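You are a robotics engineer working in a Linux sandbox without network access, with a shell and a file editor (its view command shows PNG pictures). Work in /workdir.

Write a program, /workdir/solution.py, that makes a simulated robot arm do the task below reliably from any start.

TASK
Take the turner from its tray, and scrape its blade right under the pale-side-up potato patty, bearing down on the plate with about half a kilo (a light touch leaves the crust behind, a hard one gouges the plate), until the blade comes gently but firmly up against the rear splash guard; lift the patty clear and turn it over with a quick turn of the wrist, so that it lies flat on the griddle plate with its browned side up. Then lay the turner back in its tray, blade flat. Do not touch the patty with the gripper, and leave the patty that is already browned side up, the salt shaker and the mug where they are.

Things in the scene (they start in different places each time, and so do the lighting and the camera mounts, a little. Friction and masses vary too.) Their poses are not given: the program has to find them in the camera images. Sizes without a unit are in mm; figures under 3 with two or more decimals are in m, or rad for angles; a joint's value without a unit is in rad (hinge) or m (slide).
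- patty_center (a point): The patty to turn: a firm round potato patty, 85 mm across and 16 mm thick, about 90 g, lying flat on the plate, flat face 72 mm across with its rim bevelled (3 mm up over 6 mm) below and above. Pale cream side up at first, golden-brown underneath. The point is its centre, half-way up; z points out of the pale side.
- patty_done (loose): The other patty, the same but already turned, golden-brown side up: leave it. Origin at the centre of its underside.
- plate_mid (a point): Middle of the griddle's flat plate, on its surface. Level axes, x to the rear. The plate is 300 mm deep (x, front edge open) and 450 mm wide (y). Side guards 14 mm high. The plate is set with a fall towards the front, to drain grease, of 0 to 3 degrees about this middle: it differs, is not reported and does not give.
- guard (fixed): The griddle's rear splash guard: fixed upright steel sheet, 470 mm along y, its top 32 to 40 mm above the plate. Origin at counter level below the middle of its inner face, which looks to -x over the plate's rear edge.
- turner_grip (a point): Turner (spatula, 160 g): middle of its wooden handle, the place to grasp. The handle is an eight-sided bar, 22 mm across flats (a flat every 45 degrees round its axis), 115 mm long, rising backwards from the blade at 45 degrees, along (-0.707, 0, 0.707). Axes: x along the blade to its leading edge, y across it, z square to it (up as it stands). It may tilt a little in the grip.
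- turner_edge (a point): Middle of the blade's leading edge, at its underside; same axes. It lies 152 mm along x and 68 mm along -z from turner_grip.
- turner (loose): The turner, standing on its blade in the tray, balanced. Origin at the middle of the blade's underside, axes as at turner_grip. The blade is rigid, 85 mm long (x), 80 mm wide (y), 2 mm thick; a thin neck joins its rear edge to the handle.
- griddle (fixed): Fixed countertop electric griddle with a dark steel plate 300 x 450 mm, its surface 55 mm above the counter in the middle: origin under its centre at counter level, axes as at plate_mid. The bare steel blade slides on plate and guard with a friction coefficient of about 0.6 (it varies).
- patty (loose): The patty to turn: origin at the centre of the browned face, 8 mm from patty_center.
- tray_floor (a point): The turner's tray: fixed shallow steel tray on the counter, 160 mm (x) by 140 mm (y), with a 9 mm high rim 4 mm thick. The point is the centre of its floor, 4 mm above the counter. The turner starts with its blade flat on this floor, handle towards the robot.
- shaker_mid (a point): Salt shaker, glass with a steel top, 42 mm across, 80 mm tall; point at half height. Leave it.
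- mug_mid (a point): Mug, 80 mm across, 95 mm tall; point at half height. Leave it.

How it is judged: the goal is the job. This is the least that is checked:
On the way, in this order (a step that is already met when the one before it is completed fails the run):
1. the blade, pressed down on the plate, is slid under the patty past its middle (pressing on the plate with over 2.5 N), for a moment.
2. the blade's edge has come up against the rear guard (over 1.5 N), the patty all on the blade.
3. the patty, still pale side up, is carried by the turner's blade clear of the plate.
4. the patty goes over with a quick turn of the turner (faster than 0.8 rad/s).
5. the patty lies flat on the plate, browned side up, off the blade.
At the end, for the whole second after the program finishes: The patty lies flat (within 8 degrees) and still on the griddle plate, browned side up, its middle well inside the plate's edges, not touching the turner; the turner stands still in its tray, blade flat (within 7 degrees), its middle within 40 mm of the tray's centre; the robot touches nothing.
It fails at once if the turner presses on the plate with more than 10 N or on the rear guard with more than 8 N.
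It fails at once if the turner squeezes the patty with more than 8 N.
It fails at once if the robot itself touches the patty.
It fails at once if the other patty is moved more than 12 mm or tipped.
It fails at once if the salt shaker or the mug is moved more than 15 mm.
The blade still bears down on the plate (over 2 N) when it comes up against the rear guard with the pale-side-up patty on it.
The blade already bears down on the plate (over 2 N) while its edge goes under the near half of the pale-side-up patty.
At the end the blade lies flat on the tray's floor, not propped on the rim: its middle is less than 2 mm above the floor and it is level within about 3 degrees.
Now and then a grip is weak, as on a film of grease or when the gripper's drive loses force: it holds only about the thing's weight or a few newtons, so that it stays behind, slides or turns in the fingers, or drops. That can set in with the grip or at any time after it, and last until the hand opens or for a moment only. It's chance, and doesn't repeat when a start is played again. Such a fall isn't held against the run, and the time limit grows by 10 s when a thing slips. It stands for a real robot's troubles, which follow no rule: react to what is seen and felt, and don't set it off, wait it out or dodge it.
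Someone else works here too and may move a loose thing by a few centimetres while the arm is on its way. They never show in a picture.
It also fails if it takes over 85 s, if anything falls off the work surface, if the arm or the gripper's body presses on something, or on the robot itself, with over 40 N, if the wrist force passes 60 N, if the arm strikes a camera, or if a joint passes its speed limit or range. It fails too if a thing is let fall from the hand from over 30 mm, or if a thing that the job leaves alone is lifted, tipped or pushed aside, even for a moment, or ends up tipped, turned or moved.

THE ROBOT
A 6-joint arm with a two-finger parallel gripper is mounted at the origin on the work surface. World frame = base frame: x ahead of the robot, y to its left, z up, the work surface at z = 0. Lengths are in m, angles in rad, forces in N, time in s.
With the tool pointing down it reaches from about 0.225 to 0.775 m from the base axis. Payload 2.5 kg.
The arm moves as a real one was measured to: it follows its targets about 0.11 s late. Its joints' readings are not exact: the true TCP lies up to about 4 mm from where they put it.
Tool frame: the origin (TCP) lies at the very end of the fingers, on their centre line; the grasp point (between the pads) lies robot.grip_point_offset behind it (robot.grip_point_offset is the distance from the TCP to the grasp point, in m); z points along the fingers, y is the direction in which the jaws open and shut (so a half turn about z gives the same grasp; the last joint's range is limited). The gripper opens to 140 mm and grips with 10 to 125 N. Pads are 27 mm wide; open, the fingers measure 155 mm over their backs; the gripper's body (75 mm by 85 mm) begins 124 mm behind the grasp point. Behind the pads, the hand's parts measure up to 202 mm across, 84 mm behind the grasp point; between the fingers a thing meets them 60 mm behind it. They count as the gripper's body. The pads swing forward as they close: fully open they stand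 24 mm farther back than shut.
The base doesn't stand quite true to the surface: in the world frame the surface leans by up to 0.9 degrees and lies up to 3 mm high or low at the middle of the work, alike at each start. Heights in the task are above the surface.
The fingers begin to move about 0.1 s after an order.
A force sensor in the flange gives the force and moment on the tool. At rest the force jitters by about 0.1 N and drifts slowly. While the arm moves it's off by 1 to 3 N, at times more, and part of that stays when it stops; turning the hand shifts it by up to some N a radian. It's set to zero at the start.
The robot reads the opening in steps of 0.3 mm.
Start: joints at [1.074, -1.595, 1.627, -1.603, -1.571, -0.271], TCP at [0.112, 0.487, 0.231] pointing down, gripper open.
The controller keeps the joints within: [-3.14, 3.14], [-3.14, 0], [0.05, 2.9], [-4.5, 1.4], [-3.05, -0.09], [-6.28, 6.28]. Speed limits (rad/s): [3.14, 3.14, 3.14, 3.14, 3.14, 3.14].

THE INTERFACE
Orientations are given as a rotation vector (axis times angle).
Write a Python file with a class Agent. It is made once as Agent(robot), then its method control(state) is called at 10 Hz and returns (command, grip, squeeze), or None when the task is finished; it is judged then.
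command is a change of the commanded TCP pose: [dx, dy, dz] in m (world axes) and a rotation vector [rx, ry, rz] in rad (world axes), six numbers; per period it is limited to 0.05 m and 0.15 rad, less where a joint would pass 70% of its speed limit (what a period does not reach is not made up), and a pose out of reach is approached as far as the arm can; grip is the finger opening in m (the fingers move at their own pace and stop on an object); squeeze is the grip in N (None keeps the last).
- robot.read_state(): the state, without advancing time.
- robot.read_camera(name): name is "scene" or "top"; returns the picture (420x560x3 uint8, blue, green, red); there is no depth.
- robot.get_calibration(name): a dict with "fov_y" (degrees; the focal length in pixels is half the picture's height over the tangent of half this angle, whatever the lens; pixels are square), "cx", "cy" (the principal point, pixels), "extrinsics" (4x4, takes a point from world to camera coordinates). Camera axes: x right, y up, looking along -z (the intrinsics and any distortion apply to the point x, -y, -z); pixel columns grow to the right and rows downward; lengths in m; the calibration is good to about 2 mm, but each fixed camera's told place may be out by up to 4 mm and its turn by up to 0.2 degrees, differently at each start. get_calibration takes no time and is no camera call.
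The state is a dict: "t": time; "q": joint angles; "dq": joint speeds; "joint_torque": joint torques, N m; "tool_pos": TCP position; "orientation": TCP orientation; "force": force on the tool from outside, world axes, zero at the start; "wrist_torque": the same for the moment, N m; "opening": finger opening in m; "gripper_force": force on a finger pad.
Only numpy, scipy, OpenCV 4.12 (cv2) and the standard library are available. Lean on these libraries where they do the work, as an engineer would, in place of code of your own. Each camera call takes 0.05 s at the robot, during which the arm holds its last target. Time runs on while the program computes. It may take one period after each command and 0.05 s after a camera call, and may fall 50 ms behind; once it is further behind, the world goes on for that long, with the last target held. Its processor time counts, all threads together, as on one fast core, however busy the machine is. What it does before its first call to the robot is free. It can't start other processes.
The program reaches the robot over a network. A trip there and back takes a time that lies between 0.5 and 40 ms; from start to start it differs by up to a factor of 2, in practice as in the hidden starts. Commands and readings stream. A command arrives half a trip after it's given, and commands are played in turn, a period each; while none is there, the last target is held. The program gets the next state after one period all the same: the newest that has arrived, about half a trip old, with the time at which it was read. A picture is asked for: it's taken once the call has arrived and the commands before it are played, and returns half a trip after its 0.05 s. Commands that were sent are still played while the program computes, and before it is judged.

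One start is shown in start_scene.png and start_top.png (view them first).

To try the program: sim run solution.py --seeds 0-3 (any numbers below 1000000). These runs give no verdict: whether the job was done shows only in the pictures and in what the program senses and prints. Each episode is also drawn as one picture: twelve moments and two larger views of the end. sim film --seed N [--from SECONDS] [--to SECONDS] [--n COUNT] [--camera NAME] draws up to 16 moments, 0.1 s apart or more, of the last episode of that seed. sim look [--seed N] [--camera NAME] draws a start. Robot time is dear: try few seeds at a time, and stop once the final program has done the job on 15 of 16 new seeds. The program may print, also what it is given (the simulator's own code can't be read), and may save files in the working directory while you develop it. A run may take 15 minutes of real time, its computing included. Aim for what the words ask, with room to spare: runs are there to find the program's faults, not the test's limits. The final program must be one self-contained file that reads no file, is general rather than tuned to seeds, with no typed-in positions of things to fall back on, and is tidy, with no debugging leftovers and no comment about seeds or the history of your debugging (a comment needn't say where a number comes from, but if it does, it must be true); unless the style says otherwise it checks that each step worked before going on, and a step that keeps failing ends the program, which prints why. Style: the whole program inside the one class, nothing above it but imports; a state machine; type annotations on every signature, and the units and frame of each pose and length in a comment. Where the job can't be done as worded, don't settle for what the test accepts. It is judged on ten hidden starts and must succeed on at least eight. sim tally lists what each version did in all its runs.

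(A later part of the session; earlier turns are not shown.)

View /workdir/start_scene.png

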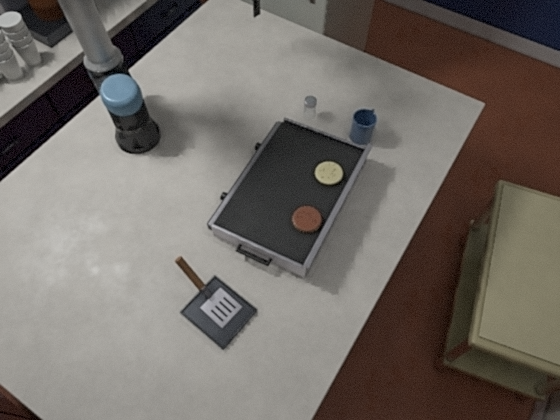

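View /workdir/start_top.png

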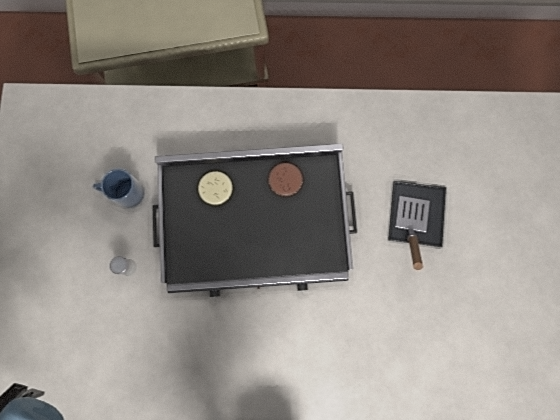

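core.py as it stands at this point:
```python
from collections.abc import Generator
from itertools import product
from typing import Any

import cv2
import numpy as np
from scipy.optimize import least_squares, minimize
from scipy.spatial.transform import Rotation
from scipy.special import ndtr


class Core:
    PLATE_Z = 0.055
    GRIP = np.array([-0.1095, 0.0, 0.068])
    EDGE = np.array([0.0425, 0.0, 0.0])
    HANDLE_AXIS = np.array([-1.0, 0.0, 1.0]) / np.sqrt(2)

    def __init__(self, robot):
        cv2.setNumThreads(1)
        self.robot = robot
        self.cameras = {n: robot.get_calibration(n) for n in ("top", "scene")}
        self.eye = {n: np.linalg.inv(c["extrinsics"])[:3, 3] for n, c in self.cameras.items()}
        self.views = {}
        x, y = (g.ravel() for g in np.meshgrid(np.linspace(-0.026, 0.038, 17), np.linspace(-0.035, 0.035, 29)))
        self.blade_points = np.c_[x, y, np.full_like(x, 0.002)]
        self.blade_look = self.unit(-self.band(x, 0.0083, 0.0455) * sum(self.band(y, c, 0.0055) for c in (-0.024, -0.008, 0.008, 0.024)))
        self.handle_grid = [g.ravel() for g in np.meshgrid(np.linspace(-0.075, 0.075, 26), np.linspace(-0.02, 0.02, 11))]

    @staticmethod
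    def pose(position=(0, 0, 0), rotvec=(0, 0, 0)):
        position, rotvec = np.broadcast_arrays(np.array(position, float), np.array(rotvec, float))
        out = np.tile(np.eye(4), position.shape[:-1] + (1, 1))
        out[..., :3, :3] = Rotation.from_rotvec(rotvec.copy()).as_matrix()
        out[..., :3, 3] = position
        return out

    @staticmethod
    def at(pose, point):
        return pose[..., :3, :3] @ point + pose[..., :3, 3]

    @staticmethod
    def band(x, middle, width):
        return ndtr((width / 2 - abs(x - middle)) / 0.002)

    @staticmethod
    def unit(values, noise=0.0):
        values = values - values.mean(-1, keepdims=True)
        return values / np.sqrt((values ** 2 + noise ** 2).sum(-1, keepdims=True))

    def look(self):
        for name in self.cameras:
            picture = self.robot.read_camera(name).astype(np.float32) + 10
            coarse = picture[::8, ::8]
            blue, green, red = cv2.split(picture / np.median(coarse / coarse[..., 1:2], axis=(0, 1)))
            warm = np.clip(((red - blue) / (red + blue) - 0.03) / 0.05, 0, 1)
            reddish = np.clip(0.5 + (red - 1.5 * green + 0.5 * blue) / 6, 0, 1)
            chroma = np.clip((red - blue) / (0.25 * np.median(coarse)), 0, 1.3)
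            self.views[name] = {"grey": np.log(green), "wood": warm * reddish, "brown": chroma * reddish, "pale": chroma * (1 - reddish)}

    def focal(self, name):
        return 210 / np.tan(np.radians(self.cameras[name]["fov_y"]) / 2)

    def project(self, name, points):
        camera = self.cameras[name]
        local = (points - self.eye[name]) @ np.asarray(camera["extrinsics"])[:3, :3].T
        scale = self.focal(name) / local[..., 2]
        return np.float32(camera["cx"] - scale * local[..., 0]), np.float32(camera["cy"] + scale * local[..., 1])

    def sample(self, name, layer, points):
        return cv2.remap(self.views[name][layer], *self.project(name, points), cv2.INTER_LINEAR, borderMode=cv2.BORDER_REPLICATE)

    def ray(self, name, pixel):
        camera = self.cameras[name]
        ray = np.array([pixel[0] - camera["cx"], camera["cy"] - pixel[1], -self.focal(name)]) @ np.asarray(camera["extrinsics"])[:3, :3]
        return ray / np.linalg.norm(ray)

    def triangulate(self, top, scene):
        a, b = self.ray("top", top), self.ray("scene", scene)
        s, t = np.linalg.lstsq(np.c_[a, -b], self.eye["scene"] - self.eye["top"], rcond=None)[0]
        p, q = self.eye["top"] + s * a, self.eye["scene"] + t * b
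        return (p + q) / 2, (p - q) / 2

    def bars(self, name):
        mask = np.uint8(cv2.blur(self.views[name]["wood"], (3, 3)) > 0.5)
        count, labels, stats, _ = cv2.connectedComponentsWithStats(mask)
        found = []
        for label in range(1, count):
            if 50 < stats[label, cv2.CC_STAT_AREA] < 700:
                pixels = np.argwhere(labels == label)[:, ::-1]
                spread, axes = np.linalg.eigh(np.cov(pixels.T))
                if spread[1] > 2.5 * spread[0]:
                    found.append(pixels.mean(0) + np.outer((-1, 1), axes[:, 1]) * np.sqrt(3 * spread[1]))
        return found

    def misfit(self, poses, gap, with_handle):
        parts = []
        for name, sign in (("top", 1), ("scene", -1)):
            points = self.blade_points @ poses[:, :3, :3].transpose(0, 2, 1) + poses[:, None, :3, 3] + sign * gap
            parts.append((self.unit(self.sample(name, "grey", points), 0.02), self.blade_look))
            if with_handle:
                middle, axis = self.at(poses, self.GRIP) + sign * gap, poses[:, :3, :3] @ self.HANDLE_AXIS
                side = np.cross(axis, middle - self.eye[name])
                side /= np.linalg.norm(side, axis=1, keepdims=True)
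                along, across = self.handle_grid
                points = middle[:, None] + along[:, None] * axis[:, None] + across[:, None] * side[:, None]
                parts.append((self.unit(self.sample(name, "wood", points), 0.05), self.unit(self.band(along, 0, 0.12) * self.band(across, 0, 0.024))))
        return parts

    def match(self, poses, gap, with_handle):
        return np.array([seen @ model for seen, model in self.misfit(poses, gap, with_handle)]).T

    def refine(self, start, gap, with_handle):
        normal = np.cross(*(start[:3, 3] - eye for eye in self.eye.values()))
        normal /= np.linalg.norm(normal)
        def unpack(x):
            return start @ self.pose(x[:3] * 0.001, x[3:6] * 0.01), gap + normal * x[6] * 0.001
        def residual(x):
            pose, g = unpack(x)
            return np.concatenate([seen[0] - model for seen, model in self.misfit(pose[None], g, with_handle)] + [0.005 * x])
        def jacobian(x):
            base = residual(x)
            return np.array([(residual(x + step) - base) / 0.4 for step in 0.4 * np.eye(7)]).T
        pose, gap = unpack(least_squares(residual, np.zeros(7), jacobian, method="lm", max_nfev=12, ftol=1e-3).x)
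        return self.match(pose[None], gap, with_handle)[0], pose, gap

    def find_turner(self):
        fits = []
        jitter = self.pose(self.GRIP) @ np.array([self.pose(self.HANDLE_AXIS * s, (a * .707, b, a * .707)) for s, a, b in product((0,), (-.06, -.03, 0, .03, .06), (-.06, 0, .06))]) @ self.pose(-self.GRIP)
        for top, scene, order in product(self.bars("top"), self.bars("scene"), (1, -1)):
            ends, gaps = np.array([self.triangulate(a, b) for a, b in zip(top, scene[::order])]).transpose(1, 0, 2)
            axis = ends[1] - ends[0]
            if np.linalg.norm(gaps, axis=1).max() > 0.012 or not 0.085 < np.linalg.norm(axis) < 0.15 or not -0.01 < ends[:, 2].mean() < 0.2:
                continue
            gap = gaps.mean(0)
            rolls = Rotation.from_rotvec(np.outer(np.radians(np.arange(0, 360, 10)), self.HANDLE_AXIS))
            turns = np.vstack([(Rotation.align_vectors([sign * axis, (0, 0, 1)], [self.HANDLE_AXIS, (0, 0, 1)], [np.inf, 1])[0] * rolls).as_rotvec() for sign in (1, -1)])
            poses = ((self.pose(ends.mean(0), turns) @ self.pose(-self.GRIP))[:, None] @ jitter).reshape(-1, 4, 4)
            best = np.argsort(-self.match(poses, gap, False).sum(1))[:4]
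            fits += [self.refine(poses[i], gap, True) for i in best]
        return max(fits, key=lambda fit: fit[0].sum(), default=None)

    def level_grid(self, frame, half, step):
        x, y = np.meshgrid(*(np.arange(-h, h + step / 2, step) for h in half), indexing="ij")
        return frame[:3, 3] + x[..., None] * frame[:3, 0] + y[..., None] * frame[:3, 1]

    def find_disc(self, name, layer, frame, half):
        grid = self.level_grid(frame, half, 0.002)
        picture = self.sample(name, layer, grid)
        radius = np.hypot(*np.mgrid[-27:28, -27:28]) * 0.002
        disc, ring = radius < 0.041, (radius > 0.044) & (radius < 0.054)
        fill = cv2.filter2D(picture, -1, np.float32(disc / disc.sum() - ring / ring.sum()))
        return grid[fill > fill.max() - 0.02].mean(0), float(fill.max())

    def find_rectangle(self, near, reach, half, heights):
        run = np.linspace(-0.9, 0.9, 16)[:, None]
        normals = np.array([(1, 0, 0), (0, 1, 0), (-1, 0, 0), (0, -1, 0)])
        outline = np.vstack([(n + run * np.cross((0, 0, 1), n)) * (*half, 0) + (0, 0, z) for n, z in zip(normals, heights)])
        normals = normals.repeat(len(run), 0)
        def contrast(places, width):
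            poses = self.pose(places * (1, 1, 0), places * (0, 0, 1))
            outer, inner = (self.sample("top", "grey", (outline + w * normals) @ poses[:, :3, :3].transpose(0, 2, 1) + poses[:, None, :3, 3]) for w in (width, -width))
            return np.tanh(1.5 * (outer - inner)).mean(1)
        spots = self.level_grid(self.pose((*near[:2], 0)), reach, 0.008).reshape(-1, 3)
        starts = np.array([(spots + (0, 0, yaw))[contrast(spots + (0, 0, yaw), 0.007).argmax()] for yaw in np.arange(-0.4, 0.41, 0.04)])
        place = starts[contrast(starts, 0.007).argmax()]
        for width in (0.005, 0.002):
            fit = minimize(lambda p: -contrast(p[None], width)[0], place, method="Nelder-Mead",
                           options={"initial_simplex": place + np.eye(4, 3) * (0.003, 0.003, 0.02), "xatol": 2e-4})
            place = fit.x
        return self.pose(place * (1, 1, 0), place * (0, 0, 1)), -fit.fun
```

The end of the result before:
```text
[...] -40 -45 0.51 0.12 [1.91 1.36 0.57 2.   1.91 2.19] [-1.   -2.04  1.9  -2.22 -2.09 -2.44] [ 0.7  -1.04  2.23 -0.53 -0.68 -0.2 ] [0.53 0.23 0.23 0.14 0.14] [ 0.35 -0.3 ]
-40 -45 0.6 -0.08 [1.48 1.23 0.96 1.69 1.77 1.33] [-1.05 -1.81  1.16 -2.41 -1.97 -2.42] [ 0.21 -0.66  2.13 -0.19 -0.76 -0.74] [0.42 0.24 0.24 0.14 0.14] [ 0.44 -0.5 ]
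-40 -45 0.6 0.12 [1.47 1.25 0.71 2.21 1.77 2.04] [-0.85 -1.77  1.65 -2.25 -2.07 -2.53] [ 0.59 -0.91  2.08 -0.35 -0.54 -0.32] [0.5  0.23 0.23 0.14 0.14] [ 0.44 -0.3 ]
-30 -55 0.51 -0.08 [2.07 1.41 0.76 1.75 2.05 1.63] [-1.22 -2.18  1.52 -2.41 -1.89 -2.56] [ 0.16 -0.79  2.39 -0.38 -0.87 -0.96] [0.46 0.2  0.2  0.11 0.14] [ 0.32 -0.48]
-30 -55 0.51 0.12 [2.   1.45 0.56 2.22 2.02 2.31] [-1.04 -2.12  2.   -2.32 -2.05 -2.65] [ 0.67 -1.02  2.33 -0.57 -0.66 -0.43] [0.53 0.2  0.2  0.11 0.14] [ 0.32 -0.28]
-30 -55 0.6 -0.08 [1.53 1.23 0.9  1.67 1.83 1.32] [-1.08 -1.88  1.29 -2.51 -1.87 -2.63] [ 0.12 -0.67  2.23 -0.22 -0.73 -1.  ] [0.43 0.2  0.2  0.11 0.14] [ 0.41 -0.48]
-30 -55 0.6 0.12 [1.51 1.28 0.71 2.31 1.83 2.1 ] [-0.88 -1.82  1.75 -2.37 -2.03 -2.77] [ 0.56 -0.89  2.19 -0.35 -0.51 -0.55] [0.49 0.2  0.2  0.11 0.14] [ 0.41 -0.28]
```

```bash
cd /workdir; cat > solution.py <<'E'
from collections import Counter, deque
from collections.abc import Generator
from itertools import product
from typing import Any

import cv2
import numpy as np
from numpy.typing import ArrayLike
from scipy.optimize import least_squares, minimize
from scipy.spatial.transform import Rotation
from scipy.special import ndtr


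class Agent:
    """Turns the pale patty over with the turner, then lays the turner back in its tray.

    A state machine: each state is a generator that yields one TCP target per period and
    returns the name of the next state.

    Units are m, rad, N and s throughout; a pose is a 4x4 matrix. Frames:
      world   the robot's base, z up
      plate   on the counter under the plate's middle, level, x to the rear guard
      tray    on the counter under the tray's middle, level, x along its length
      turner  middle of the blade's underside, x to the leading edge, z out of the blade
      tool    the TCP, z along the fingers, y along the jaws' travel
    """

    State = Generator[np.ndarray, None, str]
    Motion = Generator[np.ndarray, None, Any]

    # The things.
    GRIP = np.array([-0.1095, 0.0, 0.068])  # m, turner frame: middle of the handle
    EDGE = np.array([0.0425, 0.0, 0.0])  # m, turner frame: middle of the leading edge
    HANDLE_AXIS = np.array([-1.0, 0.0, 1.0]) / np.sqrt(2)  # unit vector, turner frame
    PLATE_HALF = (0.15, 0.225)  # m, plate frame: half size in x and y
    PLATE_Z = 0.055  # m above the counter
    PLATE_BORDER_Z = (0.095, 0.069, 0.052, 0.069)  # m above the counter: rear, left, front, right
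    TRAY_HALF = (0.082, 0.072)  # m, tray frame: half size in x and y, to the rim
    TRAY_Z = 0.004  # m above the counter: the floor
    TRAY_RIM_Z = 0.009  # m above the counter
    PATTY_RADIUS = 0.0425  # m
    PATTY_FACE_Z = 0.015  # m above what the patty lies on: its visible face

    # The way of working.
    HAND_LEAN = np.radians(30)  # rad: the tool leans back from upright over the handle
    OPEN = 0.06  # m between the pads
    FIRM, LIGHT = 100.0, 10.0  # N of squeeze
    BEAR_DOWN = 4.9  # N on the plate: half a kilo
    GUARD_PUSH = 3.2  # N on the rear guard
    NOSE_DOWN = np.radians(2.5)  # rad from level, so that the leading edge does the scraping
    CARRY_Z = 0.097  # m, world: blade height that clears the side guards and the patties
    HOVER = 0.018  # m above a surface, from where it is felt for
    MAX_ENTRIES = 6  # of any one state, before the program gives up

    def __init__(self, robot: Any) -> None:
        cv2.setNumThreads(1)
        self.robot = robot
        self.cameras = {name: robot.get_calibration(name) for name in ("top", "scene")}
        # m, world: where each camera stands
        self.eye = {name: np.linalg.inv(c["extrinsics"])[:3, 3] for name, c in self.cameras.items()}
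        self.views: dict[str, dict[str, np.ndarray]] = {}

        # m, turner frame: sample points on the blade, and how its four dark slots look there
        x, y = np.mgrid[-0.026:0.038:17j, -0.035:0.035:29j].reshape(2, -1)
        self.slot_points = np.c_[x, y, np.full_like(x, 0.002)]
        slots = sum(self.band(y, middle, 0.0055) for middle in (-0.024, -0.008, 0.008, 0.024))
        self.patterns = {"slots": self.unit(-slots * self.band(x, 0.0083, 0.0455))}
        # m, along and across the handle from its middle: all of it, or the stub ahead of the fingers
        self.handle_points = {"handle": np.mgrid[-0.075:0.075:26j, -0.02:0.02:11j].reshape(2, -1),
                              "stub": np.mgrid[-0.075:-0.025:13j, -0.02:0.02:11j].reshape(2, -1)}
        for part, (along, across) in self.handle_points.items():
            self.patterns[part] = self.unit(self.band(along, 0, 0.12) * self.band(across, 0, 0.024))

        self.sensed = robot.read_state()
        self.wrenches: deque[np.ndarray] = deque(maxlen=5)  # N and N m, world axes: newest last
        self.tare = np.zeros(6)  # N and N m, world axes: the reading when out of contact
        self.target = self.tool()  # m, world: commanded TCP pose
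        self.opening, self.squeeze = self.OPEN, self.FIRM
        self.plate = self.tray = np.eye(4)  # m, world: poses, set by the survey
        self.resting = np.eye(4)  # m, world: pose of the turner where it last lay
        self.hold = np.eye(4)  # m, turner frame: pose of the tool
        self.patty = self.other_patty = np.zeros(3)  # m, plate frame: middles of the upper faces
        self.edge = np.zeros(3)  # m, plate frame: commanded place of the leading edge
        self.guard_x = self.PLATE_HALF[0]  # m, plate frame: commanded edge x that meets the guard
        self.track: list[np.ndarray] = []  # m, plate frame: edge places while scraping
        self.holding = self.wary = self.loaded = self.turned = False
        self.entries: Counter[str] = Counter()
        self.enter("survey")

    # ------------------------------------------------------------------ the machine

    def control(self, state: dict[str, Any]) -> tuple[np.ndarray, float, float] | None:
        self.sensed = state
        self.wrenches.append(np.r_[state["force"], state["wrist_torque"]])
        if self.holding and (not self.pads_loaded() or (self.wary and self.bumped())):
            self.enter("recover")
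        while self.state != "end":
            try:
                target = next(self.running)  # m, world
            except StopIteration as transition:
                self.enter(transition.value)
            else:
                command, self.target = self.difference(target, self.target), target
                return command, self.opening, self.squeeze
        return None

    def enter(self, name: str) -> None:
        self.entries[name] += 1
        if self.entries[name] > self.MAX_ENTRIES:
            name = self.note(f"giving up: the step '{name}' keeps failing", "end")
        self.state, self.wary = name, False
        if name != "end":
            self.running = getattr(self, f"state_{name}")()

    def note(self, message: str, then: str) -> str:
        """Prints why the machine goes to the state `then`, and returns that name."""
        print(f"{self.sensed['t']:.1f} s: {message}")
        return then

    def next_job(self) -> str:
        """The state that carries the job on, with the turner well held."""
        if self.turned:
            return "stow"
        if self.loaded:
            return "lift"
        return "press" if self.under_patty(self.turner()) else "line_up"

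    # ------------------------------------------------------------------ the states

    def state_survey(self) -> State:
        """Finds everything, and makes the two cameras agree on the blade in its tray."""
        yield self.target
        self.look()
        score, turner, gap = self.find_turner()
        if score < 0.65:
            return self.note("no turner in view", "survey")
        for name, sign in (("top", 1), ("scene", -1)):
            self.eye[name] = self.eye[name] - sign * gap + (0, 0, self.TRAY_Z - turner[2, 3])
        self.resting = self.levelled(turner, self.TRAY_Z)
        self.tray, tray_score = self.find_rectangle(
            turner[:3, 3], (0.05, 0.05), self.TRAY_HALF, (self.TRAY_RIM_Z,) * 4)
        within_reach = self.pose((0.5, 0, self.PLATE_Z + self.PATTY_FACE_Z))  # m, world
        patty, patty_score = self.find_disc("top", "pale", within_reach, (0.3, 0.5))
        self.plate, plate_score = self.find_rectangle(
            self.at(within_reach, patty), (0.13, 0.2), self.PLATE_HALF, self.PLATE_BORDER_Z)
        if min(tray_score, plate_score, patty_score) < 0.35:
            return self.note("tray, plate or pale patty not in view", "survey")
        self.patty, self.other_patty = self.find_patty("pale")[0], self.find_patty("brown")[0]
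        return "reach"

    def state_reach(self) -> State:
        """Brings the open hand behind the handle and checks that the turner is still there."""
        self.hold = self.choose_hold(self.resting)
        ready = self.resting @ self.hold @ self.pose((0, 0, -0.1))  # m, world
        yield from self.move(ready, 0.46, 1.2)
        yield from self.wait(2)
        before = self.resting
        if not self.locate_resting():
            return self.note("the turner is not in view", "reach")
        if self.apart(self.resting, before, 0.008, 0.1):
            return self.note("the turner has been moved", "reach")
        return "grasp"

    def state_grasp(self) -> State:
        yield from self.move(self.resting @ self.hold, 0.16)
        yield from self.wait(2)
        score, seen = self.find_turner_near(self.resting)
        if score > 0.7 and self.apart(seen, self.resting, 0.014, 0.12):
            return self.note("the turner has been moved", "let_go")
        self.opening, self.squeeze = 0.0, self.FIRM
        yield from self.wait(6)
        if not self.pads_loaded() or self.sensed["opening"] > 0.027:
            return self.note("no firm grip on the handle", "let_go")
        self.holding = True
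        if self.resting[2, 2] < 0.95:
            return self.note("standing the turner up again", "stow")
        if self.under_patty(self.resting):
            self.edge = self.on_plate(self.at(self.resting, self.EDGE)) + (0, 0, 0.003)
            return self.next_job()
        yield from self.carry(self.pose((0, 0, 0.015)) @ self.resting, 0.07)
        yield from self.wait(3)
        return self.next_job() if self.well_held() else "recover"

    def state_line_up(self) -> State:
        """Carries the blade to just short of the patty, square to the rear guard."""
        self.edge = np.array([self.patty[0] - self.PATTY_RADIUS - 0.018, self.patty[1], self.CARRY_Z])
        if self.edge[0] < 0.005 - self.PLATE_HALF[0] or abs(self.edge[1]) > self.PLATE_HALF[1] - 0.045:
            return self.abandon("the patty lies too near the plate's border to get the blade under it")
        if abs(self.other_patty[1] - self.edge[1]) < 0.088 and self.other_patty[0] > self.edge[0] - 0.14:
            return self.abandon("the other patty lies in the blade's way")
        yield from self.rise()
        yield from self.carry(self.scraping(self.edge), 0.3)
        yield from self.wait(3)
        if not self.well_held():
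            return "recover"
        if self.patty_moved():
            return self.note("the patty has been moved", "line_up")
        self.edge[2] = self.PLATE_Z + self.HOVER
        return "press"

    def state_press(self) -> State:
        """Feels for the plate with the leading edge and bears down on it."""
        yield from self.carry(self.scraping(self.edge), 0.06)
        yield from self.zero_sensor()
        while (down := self.load()[2]) < self.BEAR_DOWN - 1:
            if self.edge[2] < self.PLATE_Z - self.HOVER:
                return self.note("the blade does not bear on the plate", "recover")
            self.edge[2] -= 0.00045 if down < 1 else 0.00004 * (self.BEAR_DOWN - down)
            yield self.scraping(self.edge) @ self.hold
        if not self.under_patty(self.turner()):
            score, seen = self.find_turner_near(self.turner())
            if score < 0.5 or self.slipped(seen):
                return "recover"
            if self.patty_moved():
                return self.note("the patty has been moved", "line_up")
            # The top camera sees both edge and guard, so its own errors drop out of their distance.
            sight = self.at(seen, self.EDGE) - self.eye["top"]  # m, world
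            edge = self.on_plate(self.eye["top"] + sight * (self.PLATE_Z - self.eye["top"][2]) / sight[2])
            self.guard_x = self.PLATE_HALF[0] + self.edge[0] - edge[0]
        return "scrape"

    def state_scrape(self) -> State:
        """Slides the edge along the plate at a steady pressure until it pushes on the guard."""
        start = self.edge.copy()  # m, plate frame
        slope, step = 0.026, 0.0  # rise per run of the plate; m per period
        drags: deque[float] = deque([0.7 * self.BEAR_DOWN], maxlen=10)  # N, before the guard
        firm = 0
        for _ in range(250):
            load = self.load()
            drag, down = -load[0], load[2]
            to_go = self.guard_x - self.edge[0]  # m
            if to_go > 0.004:
                drags.append(drag - 0.6 * (down - self.BEAR_DOWN))
            push = drag - 0.6 * (down - self.BEAR_DOWN) - np.mean(drags)
            firm = firm + 1 if push > self.GUARD_PUSH - 0.5 else 0
            if firm >= 3:
                if to_go > 0.01:
                    return self.note("the blade is stopped short of the guard", "back_out")
                self.loaded = True
                return "lift"
            if to_go < -0.01 or self.edge[2] < start[2] - 0.002 - 0.02 * (self.edge[0] - start[0]):
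                return self.note("the blade gives way", "recover")
            pace = np.clip(0.2 * (to_go - 0.003), 0.0002, 0.002)
            if to_go < 0.004:
                pace *= np.clip(1 - push / self.GUARD_PUSH, -0.5, 1)
            elif push > 2:
                pace = 0.0
            step = min(step + 0.0003, pace) if down > 3 else 0.0
            error = down - self.BEAR_DOWN
            slope = np.clip(slope + 1.2 * step * error, -0.02, 0.075)
            self.edge += (step, 0, slope * step + 0.00004 * error)
            self.track.append(self.edge.copy())
            yield self.scraping(self.edge) @ self.hold
        return self.note("the blade does not get to the guard", "back_out")

    def state_back_out(self) -> State:
        """Draws the blade back from a stroke that failed."""
        yield from self.carry(self.scraping(self.edge + (-0.003, 0, 0.003)), 0.02)
        yield from self.carry(self.scraping(self.edge + (-0.06, 0, 0.003)), 0.1)
        yield from self.wait(3)
        self.edge += (-0.06, 0, 0.003)
        self.look()
        self.patty_moved()
        return self.next_job()

    def state_lift(self) -> State:
        """Comes off the guard, lifts the patty clear and checks that it rides on the blade."""
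        edge = self.on_plate(self.at(self.turner(), self.EDGE))  # m, plate frame
        yield from self.move(self.scraping(edge + (-0.003, 0, 0.001)) @ self.hold, 0.02)
        yield from self.move(self.scraping(edge + (-0.025, 0, 0.028)) @ self.hold, 0.08)
        yield from self.wait(3)
        if not self.well_held():
            return "recover"
        face = self.turner() @ self.pose((0, 0, self.PATTY_FACE_Z))  # m, world
        offset, score = self.best_disc("pale", face, (0.1, 0.1))
        if score < 0.35 or np.linalg.norm(offset) > 0.03:
            self.loaded = False
            return self.note("the patty is not squarely on the blade", "recover")
        return "flip"

    def state_flip(self) -> State:
        """Rolls the blade briskly over its front right corner.

        The patty slides down on to its rim, and the blade, still turning, tips it over.
        """
        heading = np.radians(-75)  # rad, plate frame: the way the patty goes over
        over = np.array([np.cos(heading), np.sin(heading), 0])
        # m, plate frame: of some landing places, the one that keeps farthest from the other patty
        landing = max((np.array([-0.02, y, 0]) for y in np.linspace(-0.08, 0.03, 12)),
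                      key=lambda p: min(np.linalg.norm((p - s * over - self.other_patty)[:2]) for s in (0, 0.06, 0.12)))
        corner = landing - 0.06 * over  # m, plate frame: on the plate under the blade's corner
        x, _, z = np.transpose(self.track)
        corner[2] = np.polyval(np.polyfit(x, z, 1), corner[0])
        blade = self.pose(-0.058 * over, (0, 0, heading + np.pi / 4))  # m, from the corner, plate axes

        def rolled(angle: float) -> np.ndarray:
            """Pose of the turner (m, world) at this angle of the turn."""
            height = np.interp(angle, (0, 0.6, 1.4, 1.7, 2.2), (0.028, 0.014, 0.014, 0.03, 0.085))  # m
            follow = np.interp(angle, (0.8, 1.6, 2.2), (0, 0.015, 0.025))  # m, along `over`
            pivot = self.pose(corner + follow * over + (0, 0, height), angle * np.cross((0, 0, 1), over))
            return self.plate @ pivot @ blade

        yield from self.carry(rolled(0), 0.18, 0.6)
        yield from self.wait(3)
        if not self.well_held():
            return "recover"
        self.loaded = self.holding = False
        for angle in np.cumsum([0.05, 0.1] + [0.135] * 14 + [0.1, 0.05]):
            yield rolled(angle) @ self.hold
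        yield from self.wait(5)
        self.target = self.tool()  # what the controller cut from the turn is not made up
        yield from self.move(self.pose((0, 0, 0.06)) @ rolled(0) @ self.hold, 0.3, 1.25, self.hold)
        yield from self.wait(4)
        self.target = self.tool()
        return "inspect"

    def state_inspect(self) -> State:
        """Checks that two patties now lie browned side up."""
        yield self.target
        self.holding = self.well_held()
        pale, pale_score = self.find_patty("pale")
        brown, brown_score = self.find_patty("brown", self.other_patty)
        if pale_score > 0.35:
            self.patty = pale
            self.note("the patty is still pale side up", "line_up")
        elif brown_score > 0.35:
            self.patty, self.turned = brown, True
        else:
            self.abandon("the patty is not seen flat on the plate")
        return self.next_job() if self.holding else "recover"

    def state_stow(self) -> State:
        """Carries the turner to just above the middle of its tray."""
        yield from self.rise()
        above = self.tray @ self.pose((0, 0, self.CARRY_Z))  # m, world
        yield from self.carry(above, 0.35)
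        yield from self.wait(3)
        if not self.well_held():
            return "recover"
        yield from self.carry(self.tray @ self.pose((0, 0, self.TRAY_Z + 0.008)), 0.12)
        return "lay_down"

    def state_lay_down(self) -> State:
        yield from self.zero_sensor()
        for _ in range(80):
            if self.load()[2] > 1.8:
                return "let_go"
            yield self.pose((0, 0, -0.0005)) @ self.target
        return self.note("nothing felt under the blade", "recover")

    def state_let_go(self) -> State:
        """Opens the hand, draws it back and checks how the turner lies."""
        self.holding = False
        if self.sensed["opening"] < 0.03:
            self.resting = self.turner()
        self.opening = self.OPEN
        yield from self.wait(5)
        yield from self.move(self.target @ self.pose((0, 0, -0.1)), 0.2)
        yield from self.wait(2)
        if not self.locate_resting():
            return self.note("the turner is not in view", "reach")
        in_tray = np.linalg.inv(self.tray) @ self.resting  # m, tray frame
        if self.turned and in_tray[2, 2] > 0.99 and np.hypot(*in_tray[:2, 3]) < 0.022:
            return self.note("finished", "end")
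        return "reach"

    def state_recover(self) -> State:
        self.holding = False
        yield from self.wait(3)
        return self.note("the turner has slipped", "end")

    # ------------------------------------------------------------------ checks

    def abandon(self, reason: str) -> str:
        self.turned = True
        return self.note(f"giving up: {reason}", "stow")

    def pads_loaded(self) -> bool:
        return self.sensed["opening"] > 0.016 and self.sensed["gripper_force"] > 0.3 * self.squeeze

    def bumped(self) -> bool:
        change = self.wrenches[-1] - self.wrenches[0]
        return bool(np.linalg.norm(change[:3]) > 8 or np.linalg.norm(change[3:]) > 0.8)

    def load(self) -> np.ndarray:
        """Contact force on the tool (N, plate axes)."""
        return (self.wrenches[-1] - self.tare)[:3] @ self.plate[:3, :3]

    def slipped(self, seen: np.ndarray) -> bool:
        """Whether the turner's pose as seen (m, world) is not where the hand should have it."""
        return self.apart(seen, self.turner(), 0.018, 0.06)

    def well_held(self) -> bool:
        score, seen = self.find_turner_near(self.turner())
        return score > 0.5 and not self.slipped(seen)

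    def under_patty(self, turner: np.ndarray) -> bool:
        """Whether the blade, at this pose (m, world), reaches under the pale patty."""
        if self.loaded or self.turned:
            return self.loaded
        x, y, z = self.at(np.linalg.inv(turner) @ self.plate, self.patty)  # m, turner frame
        return bool(-0.04 < x < self.EDGE[0] + self.PATTY_RADIUS and abs(y) < 0.04 and z > -0.002)

    def patty_moved(self) -> bool:
        """Takes the pale patty's place from the latest pictures; true if it has changed."""
        place, score = self.find_patty("pale")
        moved = bool(score > 0.35 and np.linalg.norm(place - self.patty) > 0.008)
        if moved:
            self.patty = place
        return moved

    def locate_resting(self) -> bool:
        """Finds the loose turner; if it stands on its blade, it is taken as level."""
        self.look()
        score, turner, _ = self.refine(self.resting, np.zeros(3), ("slots", "handle"))
        if score < 0.85:
            score, turner, _ = max((score, turner, _), self.find_turner(), key=lambda fit: fit[0])
        if score > 0.4:
            self.resting = self.levelled(turner, turner[2, 3]) if turner[2, 2] > 0.99 else turner
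        return score > 0.4

    # ------------------------------------------------------------------ motion

    def wait(self, periods: int) -> Motion:
        for _ in range(periods):
            yield self.target

    def zero_sensor(self) -> Motion:
        yield from self.wait(3 + self.wrenches.maxlen)
        self.tare = np.mean(self.wrenches, axis=0)

    def move(self, goal: np.ndarray, speed: float, spin: float = 0.8, hold: np.ndarray = np.eye(4)) -> Motion:
        """Eases the tool to `goal` (m, world) on an arc round the base, within m/s and rad/s.

        The path is that of the frame in which the tool has the pose `hold` (m).
        """
        start, goal = self.target @ np.linalg.inv(hold), goal @ np.linalg.inv(hold)
        turn = self.difference(goal, start)[3:]
        # m, rad, m: radius, bearing and height about the base
        first, last = (np.array([np.hypot(x, y), np.arctan2(y, x), z]) for x, y, z in (start[:3, 3], goal[:3, 3]))
        length = np.linalg.norm((last - first) * (1, max(first[0], last[0]), 1))  # m
        cruise = int(10 * max(length / speed, np.linalg.norm(turn) / spin)) + 1
        steps = np.convolve(np.ones(cruise), np.hanning(min(cruise, 5) + 3)[1:-1])
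        for share in np.cumsum(steps) / steps.sum():
            radius, bearing, z = first + share * (last - first)
            pose = self.pose(rotvec=share * turn) @ start
            pose[:3, 3] = radius * np.cos(bearing), radius * np.sin(bearing), z
            yield pose @ hold

    def carry(self, goal: np.ndarray, speed: float, spin: float = 0.8) -> Motion:
        """Moves the turner to `goal` (m, world) through free space, wary of bumps."""
        self.wary = True
        yield from self.move(goal @ self.hold, speed, spin, self.hold)
        self.wary = False

    def rise(self) -> Motion:
        """Lifts the blade straight up to carrying height."""
        short = self.CARRY_Z - self.at(self.turner(), self.EDGE)[2]  # m
        if short > 0.003:
            yield from self.move(self.pose((0, 0, short)) @ self.target, 0.18)

    # ------------------------------------------------------------------ poses

    def tool(self) -> np.ndarray:
        """Measured pose of the tool (m, world)."""
        return self.pose(self.sensed["tool_pos"], self.sensed["orientation"])

    def turner(self) -> np.ndarray:
        """Commanded pose of the turner in the hand (m, world)."""
        return self.target @ np.linalg.inv(self.hold)

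    def scraping(self, edge: np.ndarray) -> np.ndarray:
        """Pose of the turner (m, world), nose down, with its edge at `edge` (m, plate frame)."""
        return self.plate @ self.pose(edge, (0, self.NOSE_DOWN, 0)) @ self.pose(-self.EDGE)

    def on_plate(self, point: np.ndarray) -> np.ndarray:
        """Takes a point (m) from the world to the plate frame."""
        return self.at(np.linalg.inv(self.plate), point)

    def choose_hold(self, turner: np.ndarray) -> np.ndarray:
        """Pose of the tool (m, turner frame) that grasps a turner lying at `turner` (m, world)."""
        pads = self.pose(self.GRIP + 0.008 * self.HANDLE_AXIS, (0, -self.HAND_LEAN, 0))
        return pads @ self.pose(rotvec=(np.pi, 0, 0)) @ self.pose((0, 0, self.robot.grip_point_offset))

    def levelled(self, pose: np.ndarray, z: float) -> np.ndarray:
        """The pose (m, world) laid level at height `z` (m), with its heading kept."""
        return self.pose((*pose[:2, 3], z), (0, 0, np.arctan2(-pose[0, 1], pose[1, 1])))

    def apart(self, a: np.ndarray, b: np.ndarray, distance: float, angle: float) -> bool:
        """Whether two poses in one frame differ by more than `distance` (m) or `angle` (rad)."""
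        change = self.difference(a, b)
        return bool(np.linalg.norm(change[:3]) > distance or np.linalg.norm(change[3:]) > angle)

    @staticmethod
    def difference(a: np.ndarray, b: np.ndarray) -> np.ndarray:
        """Shift (m) and rotation vector (rad) from pose `b` to pose `a`, in their common frame."""
        return np.r_[a[:3, 3] - b[:3, 3], Rotation.from_matrix(a[:3, :3] @ b[:3, :3].T).as_rotvec()]

    @staticmethod
    def pose(position: ArrayLike = (0, 0, 0), rotvec: ArrayLike = (0, 0, 0)) -> np.ndarray:
        """One pose, or a stack of them, from positions (m) and rotation vectors (rad)."""
        position, rotvec = np.broadcast_arrays(np.array(position, float), np.array(rotvec, float))
        pose = np.tile(np.eye(4), position.shape[:-1] + (1, 1))
        pose[..., :3, :3] = Rotation.from_rotvec(rotvec.copy()).as_matrix()
        pose[..., :3, 3] = position
        return pose

    @staticmethod
    def at(pose: np.ndarray, point: np.ndarray) -> np.ndarray:
        """Takes a point (m) from a pose's own frame to the frame that the pose is given in."""
        return pose[..., :3, :3] @ point + pose[..., :3, 3]

    # ------------------------------------------------------------------ cameras

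    def look(self) -> None:
        """Takes both pictures and splits each into a brightness and three colour layers."""
        for name in self.cameras:
            picture = self.robot.read_camera(name).astype(np.float32) + 10
            coarse = picture[::8, ::8]
            blue, green, red = cv2.split(picture / np.median(coarse / coarse[..., 1:2], axis=(0, 1)))
            warm = np.clip(((red - blue) / (red + blue) - 0.03) / 0.05, 0, 1)
            chroma = np.clip((red - blue) / (0.25 * np.median(coarse)), 0, 1.3)
            reddish = np.clip(0.5 + (red - 1.5 * green + 0.5 * blue) / 6, 0, 1)
            self.views[name] = {"grey": np.log(green), "wood": warm * reddish,
                                "brown": chroma * reddish, "pale": chroma * (1 - reddish)}

    def lens(self, name: str) -> tuple[float, float, float, np.ndarray]:
        """Focal length and principal point (pixels), and the rotation from world to camera axes."""
        camera = self.cameras[name]
        focal = len(self.views[name]["grey"]) / 2 / np.tan(np.radians(camera["fov_y"]) / 2)
        return focal, camera["cx"], camera["cy"], np.asarray(camera["extrinsics"])[:3, :3]

    def sample(self, name: str, layer: str, points: np.ndarray) -> np.ndarray:
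        """A layer's values where the camera sees an n x m array of points (m, world)."""
        focal, cx, cy, rotation = self.lens(name)
        x, y, z = np.moveaxis((points - self.eye[name]) @ rotation.T, -1, 0)
        return cv2.remap(self.views[name][layer], np.float32(cx - focal * x / z), np.float32(cy + focal * y / z),
                         cv2.INTER_LINEAR, borderMode=cv2.BORDER_REPLICATE)

    def triangulate(self, top: np.ndarray, scene: np.ndarray) -> tuple[np.ndarray, np.ndarray]:
        """The point seen at these pixels and the gap from it to the top camera's ray (m, world)."""
        rays = []
        for name, (column, row) in (("top", top), ("scene", scene)):
            focal, cx, cy, rotation = self.lens(name)
            rays.append(np.array([column - cx, cy - row, -focal]) @ rotation)
        s, t = np.linalg.lstsq(np.c_[rays[0], -rays[1]], self.eye["scene"] - self.eye["top"], rcond=None)[0]
        a, b = self.eye["top"] + s * rays[0], self.eye["scene"] + t * rays[1]
        return (a + b) / 2, (a - b) / 2

    @staticmethod
    def band(x: np.ndarray, middle: float, width: float) -> np.ndarray:
        """Profile of a stripe (all in m), blurred by about a pixel."""
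        return ndtr((width / 2 - abs(x - middle)) / 0.002)

    @staticmethod
    def unit(values: np.ndarray, noise: float = 0.0) -> np.ndarray:
        """Rows centred and scaled for correlation; those fainter than `noise` stay short."""
        values = values - values.mean(-1, keepdims=True)
        return values / np.sqrt((values ** 2 + noise ** 2).sum(-1, keepdims=True))

    @staticmethod
    def grid(half: tuple[float, float], step: float) -> np.ndarray:
        """Points (m) that fill a rectangle of this half size about the origin, at z = 0."""
        x, y = np.mgrid[-half[0]:half[0] + step / 2:step, -half[1]:half[1] + step / 2:step]
        return np.dstack([x, y, np.zeros_like(x)])

    # ------------------------------------------------------------------ finding plate, tray and patties

    def find_rectangle(self, near: np.ndarray, span: tuple[float, float], half: tuple[float, float],
                       heights: tuple[float, ...]) -> tuple[np.ndarray, float]:
        """Pose (m, world) and score of a dark rectangle within `span` (m) of `near` (m, world).

        `half` is its half size (m); its +x, +y, -x and -y borders lie at `heights` (m, world).
        """
        run = np.linspace(-0.9, 0.9, 16)[:, None]
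        normals = np.array([(1, 0, 0), (0, 1, 0), (-1, 0, 0), (0, -1, 0)])
        outline = np.vstack([(normal + run * np.cross((0, 0, 1), normal)) * (*half, 0) + (0, 0, z)
                             for normal, z in zip(normals, heights)])  # m, the rectangle's frame
        normals = normals.repeat(len(run), axis=0)

        def contrast(places: np.ndarray, width: float) -> np.ndarray:
            """Brightness step over `width` (m) each side of the outline, at each world (x, y, yaw)."""
            poses = self.pose(places * (1, 1, 0), places * (0, 0, 1))
            turns, shifts = poses[:, :3, :3].transpose(0, 2, 1), poses[:, None, :3, 3]
            outer, inner = (self.sample("top", "grey", (outline + w * normals) @ turns + shifts)
                            for w in (width, -width))
            return np.tanh(1.5 * (outer - inner)).mean(1)

        spots = self.grid(span, 0.008).reshape(-1, 3) + (*near[:2], 0)
        starts = np.array([spots[contrast(spots + (0, 0, yaw), 0.007).argmax()] + (0, 0, yaw)
                           for yaw in np.linspace(-0.4, 0.4, 21)])
        place = starts[contrast(starts, 0.007).argmax()]
        for width in (0.005, 0.002):
            fit = minimize(lambda p: -contrast(p[None], width)[0], place, method="Nelder-Mead",
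                           options={"initial_simplex": place + np.eye(4, 3) * (0.003, 0.003, 0.02), "xatol": 2e-4})
            place = fit.x
        return self.pose(place * (1, 1, 0), place * (0, 0, 1)), -fit.fun

    def find_disc(self, name: str, colour: str, frame: np.ndarray, half: tuple[float, float],
                  skip: np.ndarray | None = None) -> tuple[np.ndarray, float]:
        """Middle (m, in `frame`) and score of the best patty in the plane of `frame` (m, world).

        It is sought within `half` (m) of the origin, but not at `skip` (m, in `frame`).
        """
        spots = self.grid(half, 0.002)
        points = spots @ frame[:3, :3].T + frame[:3, 3]  # m, world
        radius = np.hypot(*np.mgrid[-27:28, -27:28]) * 0.002  # m

        def standout(layer: str, inner: float, outer: float) -> np.ndarray:
            """The layer's mean from radius `inner` (m) to the rim, less that from there to `outer`."""
            inside = (radius >= inner) & (radius < self.PATTY_RADIUS - 0.001)
            outside = (radius > self.PATTY_RADIUS) & (radius < outer)
            kernel = inside / inside.sum() - outside / outside.sum()
            return cv2.filter2D(self.sample(name, layer, points), -1, kernel, borderType=cv2.BORDER_CONSTANT)

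        fit = standout(colour, 0, 0.054)
        if skip is not None:
            fit[np.linalg.norm((spots - skip)[..., :2], axis=-1) < 0.07] = 0
        score = float(fit.max())
        if colour == "pale":  # its bright rim is sharper than its colour
            fit = np.where(fit >= score - 0.2, standout("grey", 0.034, 0.05), -np.inf)
        return spots[fit > fit.max() - 0.03].mean(0), score

    def best_disc(self, colour: str, frame: np.ndarray, half: tuple[float, float],
                  skip: np.ndarray | None = None) -> tuple[np.ndarray, float]:
        """As find_disc, from the top camera unless its view is poor and the other's better."""
        top = self.find_disc("top", colour, frame, half, skip)
        if top[1] > 0.5:
            return top
        return max(top, self.find_disc("scene", colour, frame, half, skip), key=lambda found: found[1])

    def find_patty(self, colour: str, skip: np.ndarray | None = None) -> tuple[np.ndarray, float]:
        """Middle of the upper face (m, plate frame) and score of a patty on the plate."""
        face = (0, 0, self.PLATE_Z + self.PATTY_FACE_Z)  # m, plate frame
        place, score = self.best_disc(colour, self.plate @ self.pose(face), (0.17, 0.24), skip)
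        return place + face, score

    # ------------------------------------------------------------------ finding the turner

    def appearance(self, poses: np.ndarray, gap: np.ndarray,
                   parts: tuple[str, ...]) -> list[tuple[np.ndarray, np.ndarray]]:
        """What each camera sees, and should see, of each part for these turner poses (m, world).

        The top camera is taken to see things shifted by `gap` (m, world), the other by -`gap`.
        """
        pairs = []
        for (name, sign), part in product((("top", 1), ("scene", -1)), parts):
            if part == "slots":
                points = self.slot_points @ poses[:, :3, :3].transpose(0, 2, 1) + poses[:, None, :3, 3]
                seen = self.unit(self.sample(name, "grey", points + sign * gap), 0.02)
            else:
                middle, axis = self.at(poses, self.GRIP), poses[:, :3, :3] @ self.HANDLE_AXIS
                side = np.cross(axis, middle - self.eye[name])
                side /= np.linalg.norm(side, axis=1, keepdims=True)
                points = self.handle_points[part].T @ np.stack([axis, side], axis=1) + middle[:, None]
                seen = self.unit(self.sample(name, "wood", points + sign * gap), 0.05)
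            pairs.append((seen, self.patterns[part]))
        return pairs

    def match(self, poses: np.ndarray, gap: np.ndarray, parts: tuple[str, ...]) -> np.ndarray:
        """Mean correlation, 1 at best, of the pictures with each turner pose (m, world)."""
        return np.mean([seen @ pattern for seen, pattern in self.appearance(poses, gap, parts)], axis=0)

    def refine(self, start: np.ndarray, gap: np.ndarray,
               parts: tuple[str, ...]) -> tuple[float, np.ndarray, np.ndarray]:
        """Score, turner pose and camera gap (m, world) of the best fit near `start` and `gap`."""
        normal = np.cross(*(start[:3, 3] - eye for eye in self.eye.values()))
        normal /= np.linalg.norm(normal)

        def unpack(x: np.ndarray) -> tuple[np.ndarray, np.ndarray]:
            return start @ self.pose(0.001 * x[:3], 0.01 * x[3:6]), gap + 0.001 * x[6] * normal

        def residual(x: np.ndarray) -> np.ndarray:
            pose, shift = unpack(x)
            misfit = [seen[0] - pattern for seen, pattern in self.appearance(pose[None], shift, parts)]
            return np.concatenate(misfit + [0.005 * x])

        def jacobian(x: np.ndarray) -> np.ndarray:
            return (np.array([residual(x + step) for step in 0.4 * np.eye(7)]) - residual(x)).T / 0.4

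        pose, shift = unpack(least_squares(residual, np.zeros(7), jacobian, method="lm", max_nfev=12, ftol=1e-3).x)
        return float(self.match(pose[None], shift, parts)[0]), pose, shift

    def bars(self, name: str) -> list[np.ndarray]:
        """The two ends (pixels) of each long, wood-coloured blob."""
        mask = np.uint8(cv2.blur(self.views[name]["wood"], (3, 3)) > 0.5)
        count, labels, stats, _ = cv2.connectedComponentsWithStats(mask)
        found = []
        for label in range(1, count):
            if 50 < stats[label, cv2.CC_STAT_AREA] < 800:
                pixels = np.argwhere(labels == label)[:, ::-1]
                spread, axes = np.linalg.eigh(np.cov(pixels.T))
                if spread[1] > 2.5 * spread[0]:
                    found.append(pixels.mean(0) + np.outer((-1, 1), axes[:, 1]) * np.sqrt(3 * spread[1]))
        return found

    def find_turner(self) -> tuple[float, np.ndarray, np.ndarray]:
        """Score, pose and camera gap (m, world) of the turner, wherever and however it lies."""
        fits = [(0.0, np.eye(4), np.zeros(3))]
        rolls = Rotation.from_rotvec(np.outer(np.radians(np.arange(0, 360, 10)), self.HANDLE_AXIS))
        wobbles = self.pose(rotvec=[(a, b, a) for a, b in product(np.linspace(-0.04, 0.04, 5), (-0.06, 0, 0.06))])
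        for top, scene, order in product(self.bars("top"), self.bars("scene"), (1, -1)):
            ends, gaps = np.swapaxes([self.triangulate(a, b) for a, b in zip(top, scene[::order])], 0, 1)
            middle, axis, gap = ends.mean(0), ends[1] - ends[0], gaps.mean(0)  # m, world
            if abs(gaps).max() < 0.01 and 0.085 < np.linalg.norm(axis) < 0.15 and -0.02 < middle[2] < 0.2:
                turns = [Rotation.align_vectors([way * axis, (0, 0, 1)], [self.HANDLE_AXIS, (0, 0, 1)], [np.inf, 1])[0]
                         for way in (1, -1)]
                handles = self.pose(middle, np.vstack([(turn * rolls).as_rotvec() for turn in turns]))
                poses = (handles[:, None] @ wobbles @ self.pose(-self.GRIP)).reshape(-1, 4, 4)
                best = np.argsort(-self.match(poses, gap, ("slots",)))[:4]
                fits += [self.refine(pose, gap, ("slots", "handle")) for pose in poses[best]]
        return max(fits, key=lambda fit: fit[0])

    def find_turner_near(self, expected: np.ndarray) -> tuple[float, np.ndarray]:
        """Score and pose (m, world) of the turner between the fingers, however it has slipped there."""
        self.look()
        parts = ("stub",) if self.under_patty(expected) else ("slots", "stub")
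        # m, m, rad, turner frame: along the handle, across it, and about the jaws' axis
        slide, side, droop = np.mgrid[-0.03:0.011:0.01, -0.008:0.009:0.004, -0.24:1.3:0.06].reshape(3, -1, 1)
        slips = self.pose(self.GRIP + slide * self.HANDLE_AXIS + side * (0, 1, 0), droop * (0, 1, 0))
        poses = expected @ slips @ self.pose(-self.GRIP)
        return self.refine(poses[self.match(poses, np.zeros(3), parts).argmax()], np.zeros(3), parts)[:2]
E
cat > devtail.py <<'E'

import pickle,hashlib,time,os
np.set_printoptions(precision=1,suppress=True,linewidth=200)
Base=Agent
class Spy:
    def __init__(s,r): s.r=r; s.pics=[]; s.grip_point_offset=r.grip_point_offset
    def read_state(s): return s.r.read_state()
    def get_calibration(s,n): return s.r.get_calibration(n)
    def read_camera(s,n):
        p=s.r.read_camera(n)
        if n=='top': s.pics.append({'t':s.a.sensed['t'],'turner':s.a.turner(),'tag':s.a.state,'eye':dict(s.a.eye),'plate':s.a.plate})
        s.pics[-1][n]=p; return p
class Agent(Base):
    def __init__(s,r):
        s.log=[]; s.seq=[]; sp=Spy(r); sp.a=s; super().__init__(sp)
        s.h=hashlib.md5(np.array(s.cameras['top']['extrinsics']).tobytes()).hexdigest()[:4]
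    def enter(s,n): s.seq.append(f"{n}@{s.sensed['t']:.1f}"); super().enter(n)
    def find_turner_near(s,e):
        sc,T=super().find_turner_near(e); d=s.difference(np.linalg.inv(e)@T,np.eye(4))
        if VERB: print(f"  {s.sensed['t']:.1f} {s.state} {sc:.2f}",d[:3]*1e3,np.degrees(d[3:]))
        return sc,T
    def control(s,st):
        try: o=super().control(st)
        except Exception:
            import traceback; print(traceback.format_exc()); o=None
        s.log.append(dict(st,cmd=s.target,tag=s.state,est=s.load(),edge=s.edge.copy(),gx=s.guard_x,tare=s.tare,plate=s.plate))
        if o is not None: o=s.inject(o)
        if o is None or st['t']>94:
            print(s.h,' '.join(s.seq)); S=[l for l in s.log if l['tag']=='scrape']
            if S:
                e=np.array([l['est'] for l in S]); print(f"  N {e[:,2].min():.1f}..{e[:,2].max():.1f} dragmax {-e[:,0].min():.1f} past guard {1e3*(S[-1]['edge'][0]-S[-1]['gx']):.1f} z0 {S[0]['edge'][2]*1e3:.1f} z1 {S[-1]['edge'][2]*1e3:.1f} patty",s.patty[:2]*1e3,'other',s.other_patty[:2]*1e3,'tray',(np.linalg.inv(s.tray)@s.resting)[:3,3]*1e3)
            pickle.dump((s.log,s.robot.pics,s.cameras),open(f'd/{s.h}.pkl','wb')); return None
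        return o
    def inject(s,o): return o
VERB=1
E
cat solution.py devtail.py > dev.py; echo "
_w=Agent.well_held
Agent.well_held=lambda s:_w(s) or True" >> dev.py; sim run dev.py --seeds 0-1
```

```text
seed 0: ran (7.92 s, 0.45 s of it while the program computed)
  peaks (forces smoothed over 0.04 s; joint_speed as a share of its limit): {'wrist_N': 2.01, 'joint_speed': 0.33}
  printed:
      5.4 grasp 0.95 [-0.   0.1  1.4] [-0.1  1.3 -0.2]
    6.6 s: the turner has slipped
    781b survey@0.0 reach@0.1 grasp@3.8 recover@6.3 end@6.6
seed 1: ran (18.53 s, 0.35 s of it while the program computed)
  peaks (forces smoothed over 0.04 s; joint_speed as a share of its limit): {'wrist_N': 3.52, 'joint_speed': 0.33}
  printed:
      5.3 grasp 0.96 [-0.1  0.1  1.9] [-0.1 -0.   0. ]
      6.9 grasp 0.96 [-3.1  0.6 -4.1] [-0.5  2.2 -0. ]
      10.9 line_up 0.96 [-3.3  5.7 -3. ] [0.9 4.5 0.6]
      16.8 press 0.95 [-1.7  5.5 -2. ] [0.5 4.2 1.1]
    17.2 s: the turner has slipped
    1835 survey@0.0 reach@0.1 grasp@3.8 line_up@6.9 press@10.9 recover@16.8 end@17.2
seed 0 drawn, picture: /workdir/pics/film_12_0.png
seed 1 drawn, picture: /workdir/pics/film_12_1.png
2 run
```

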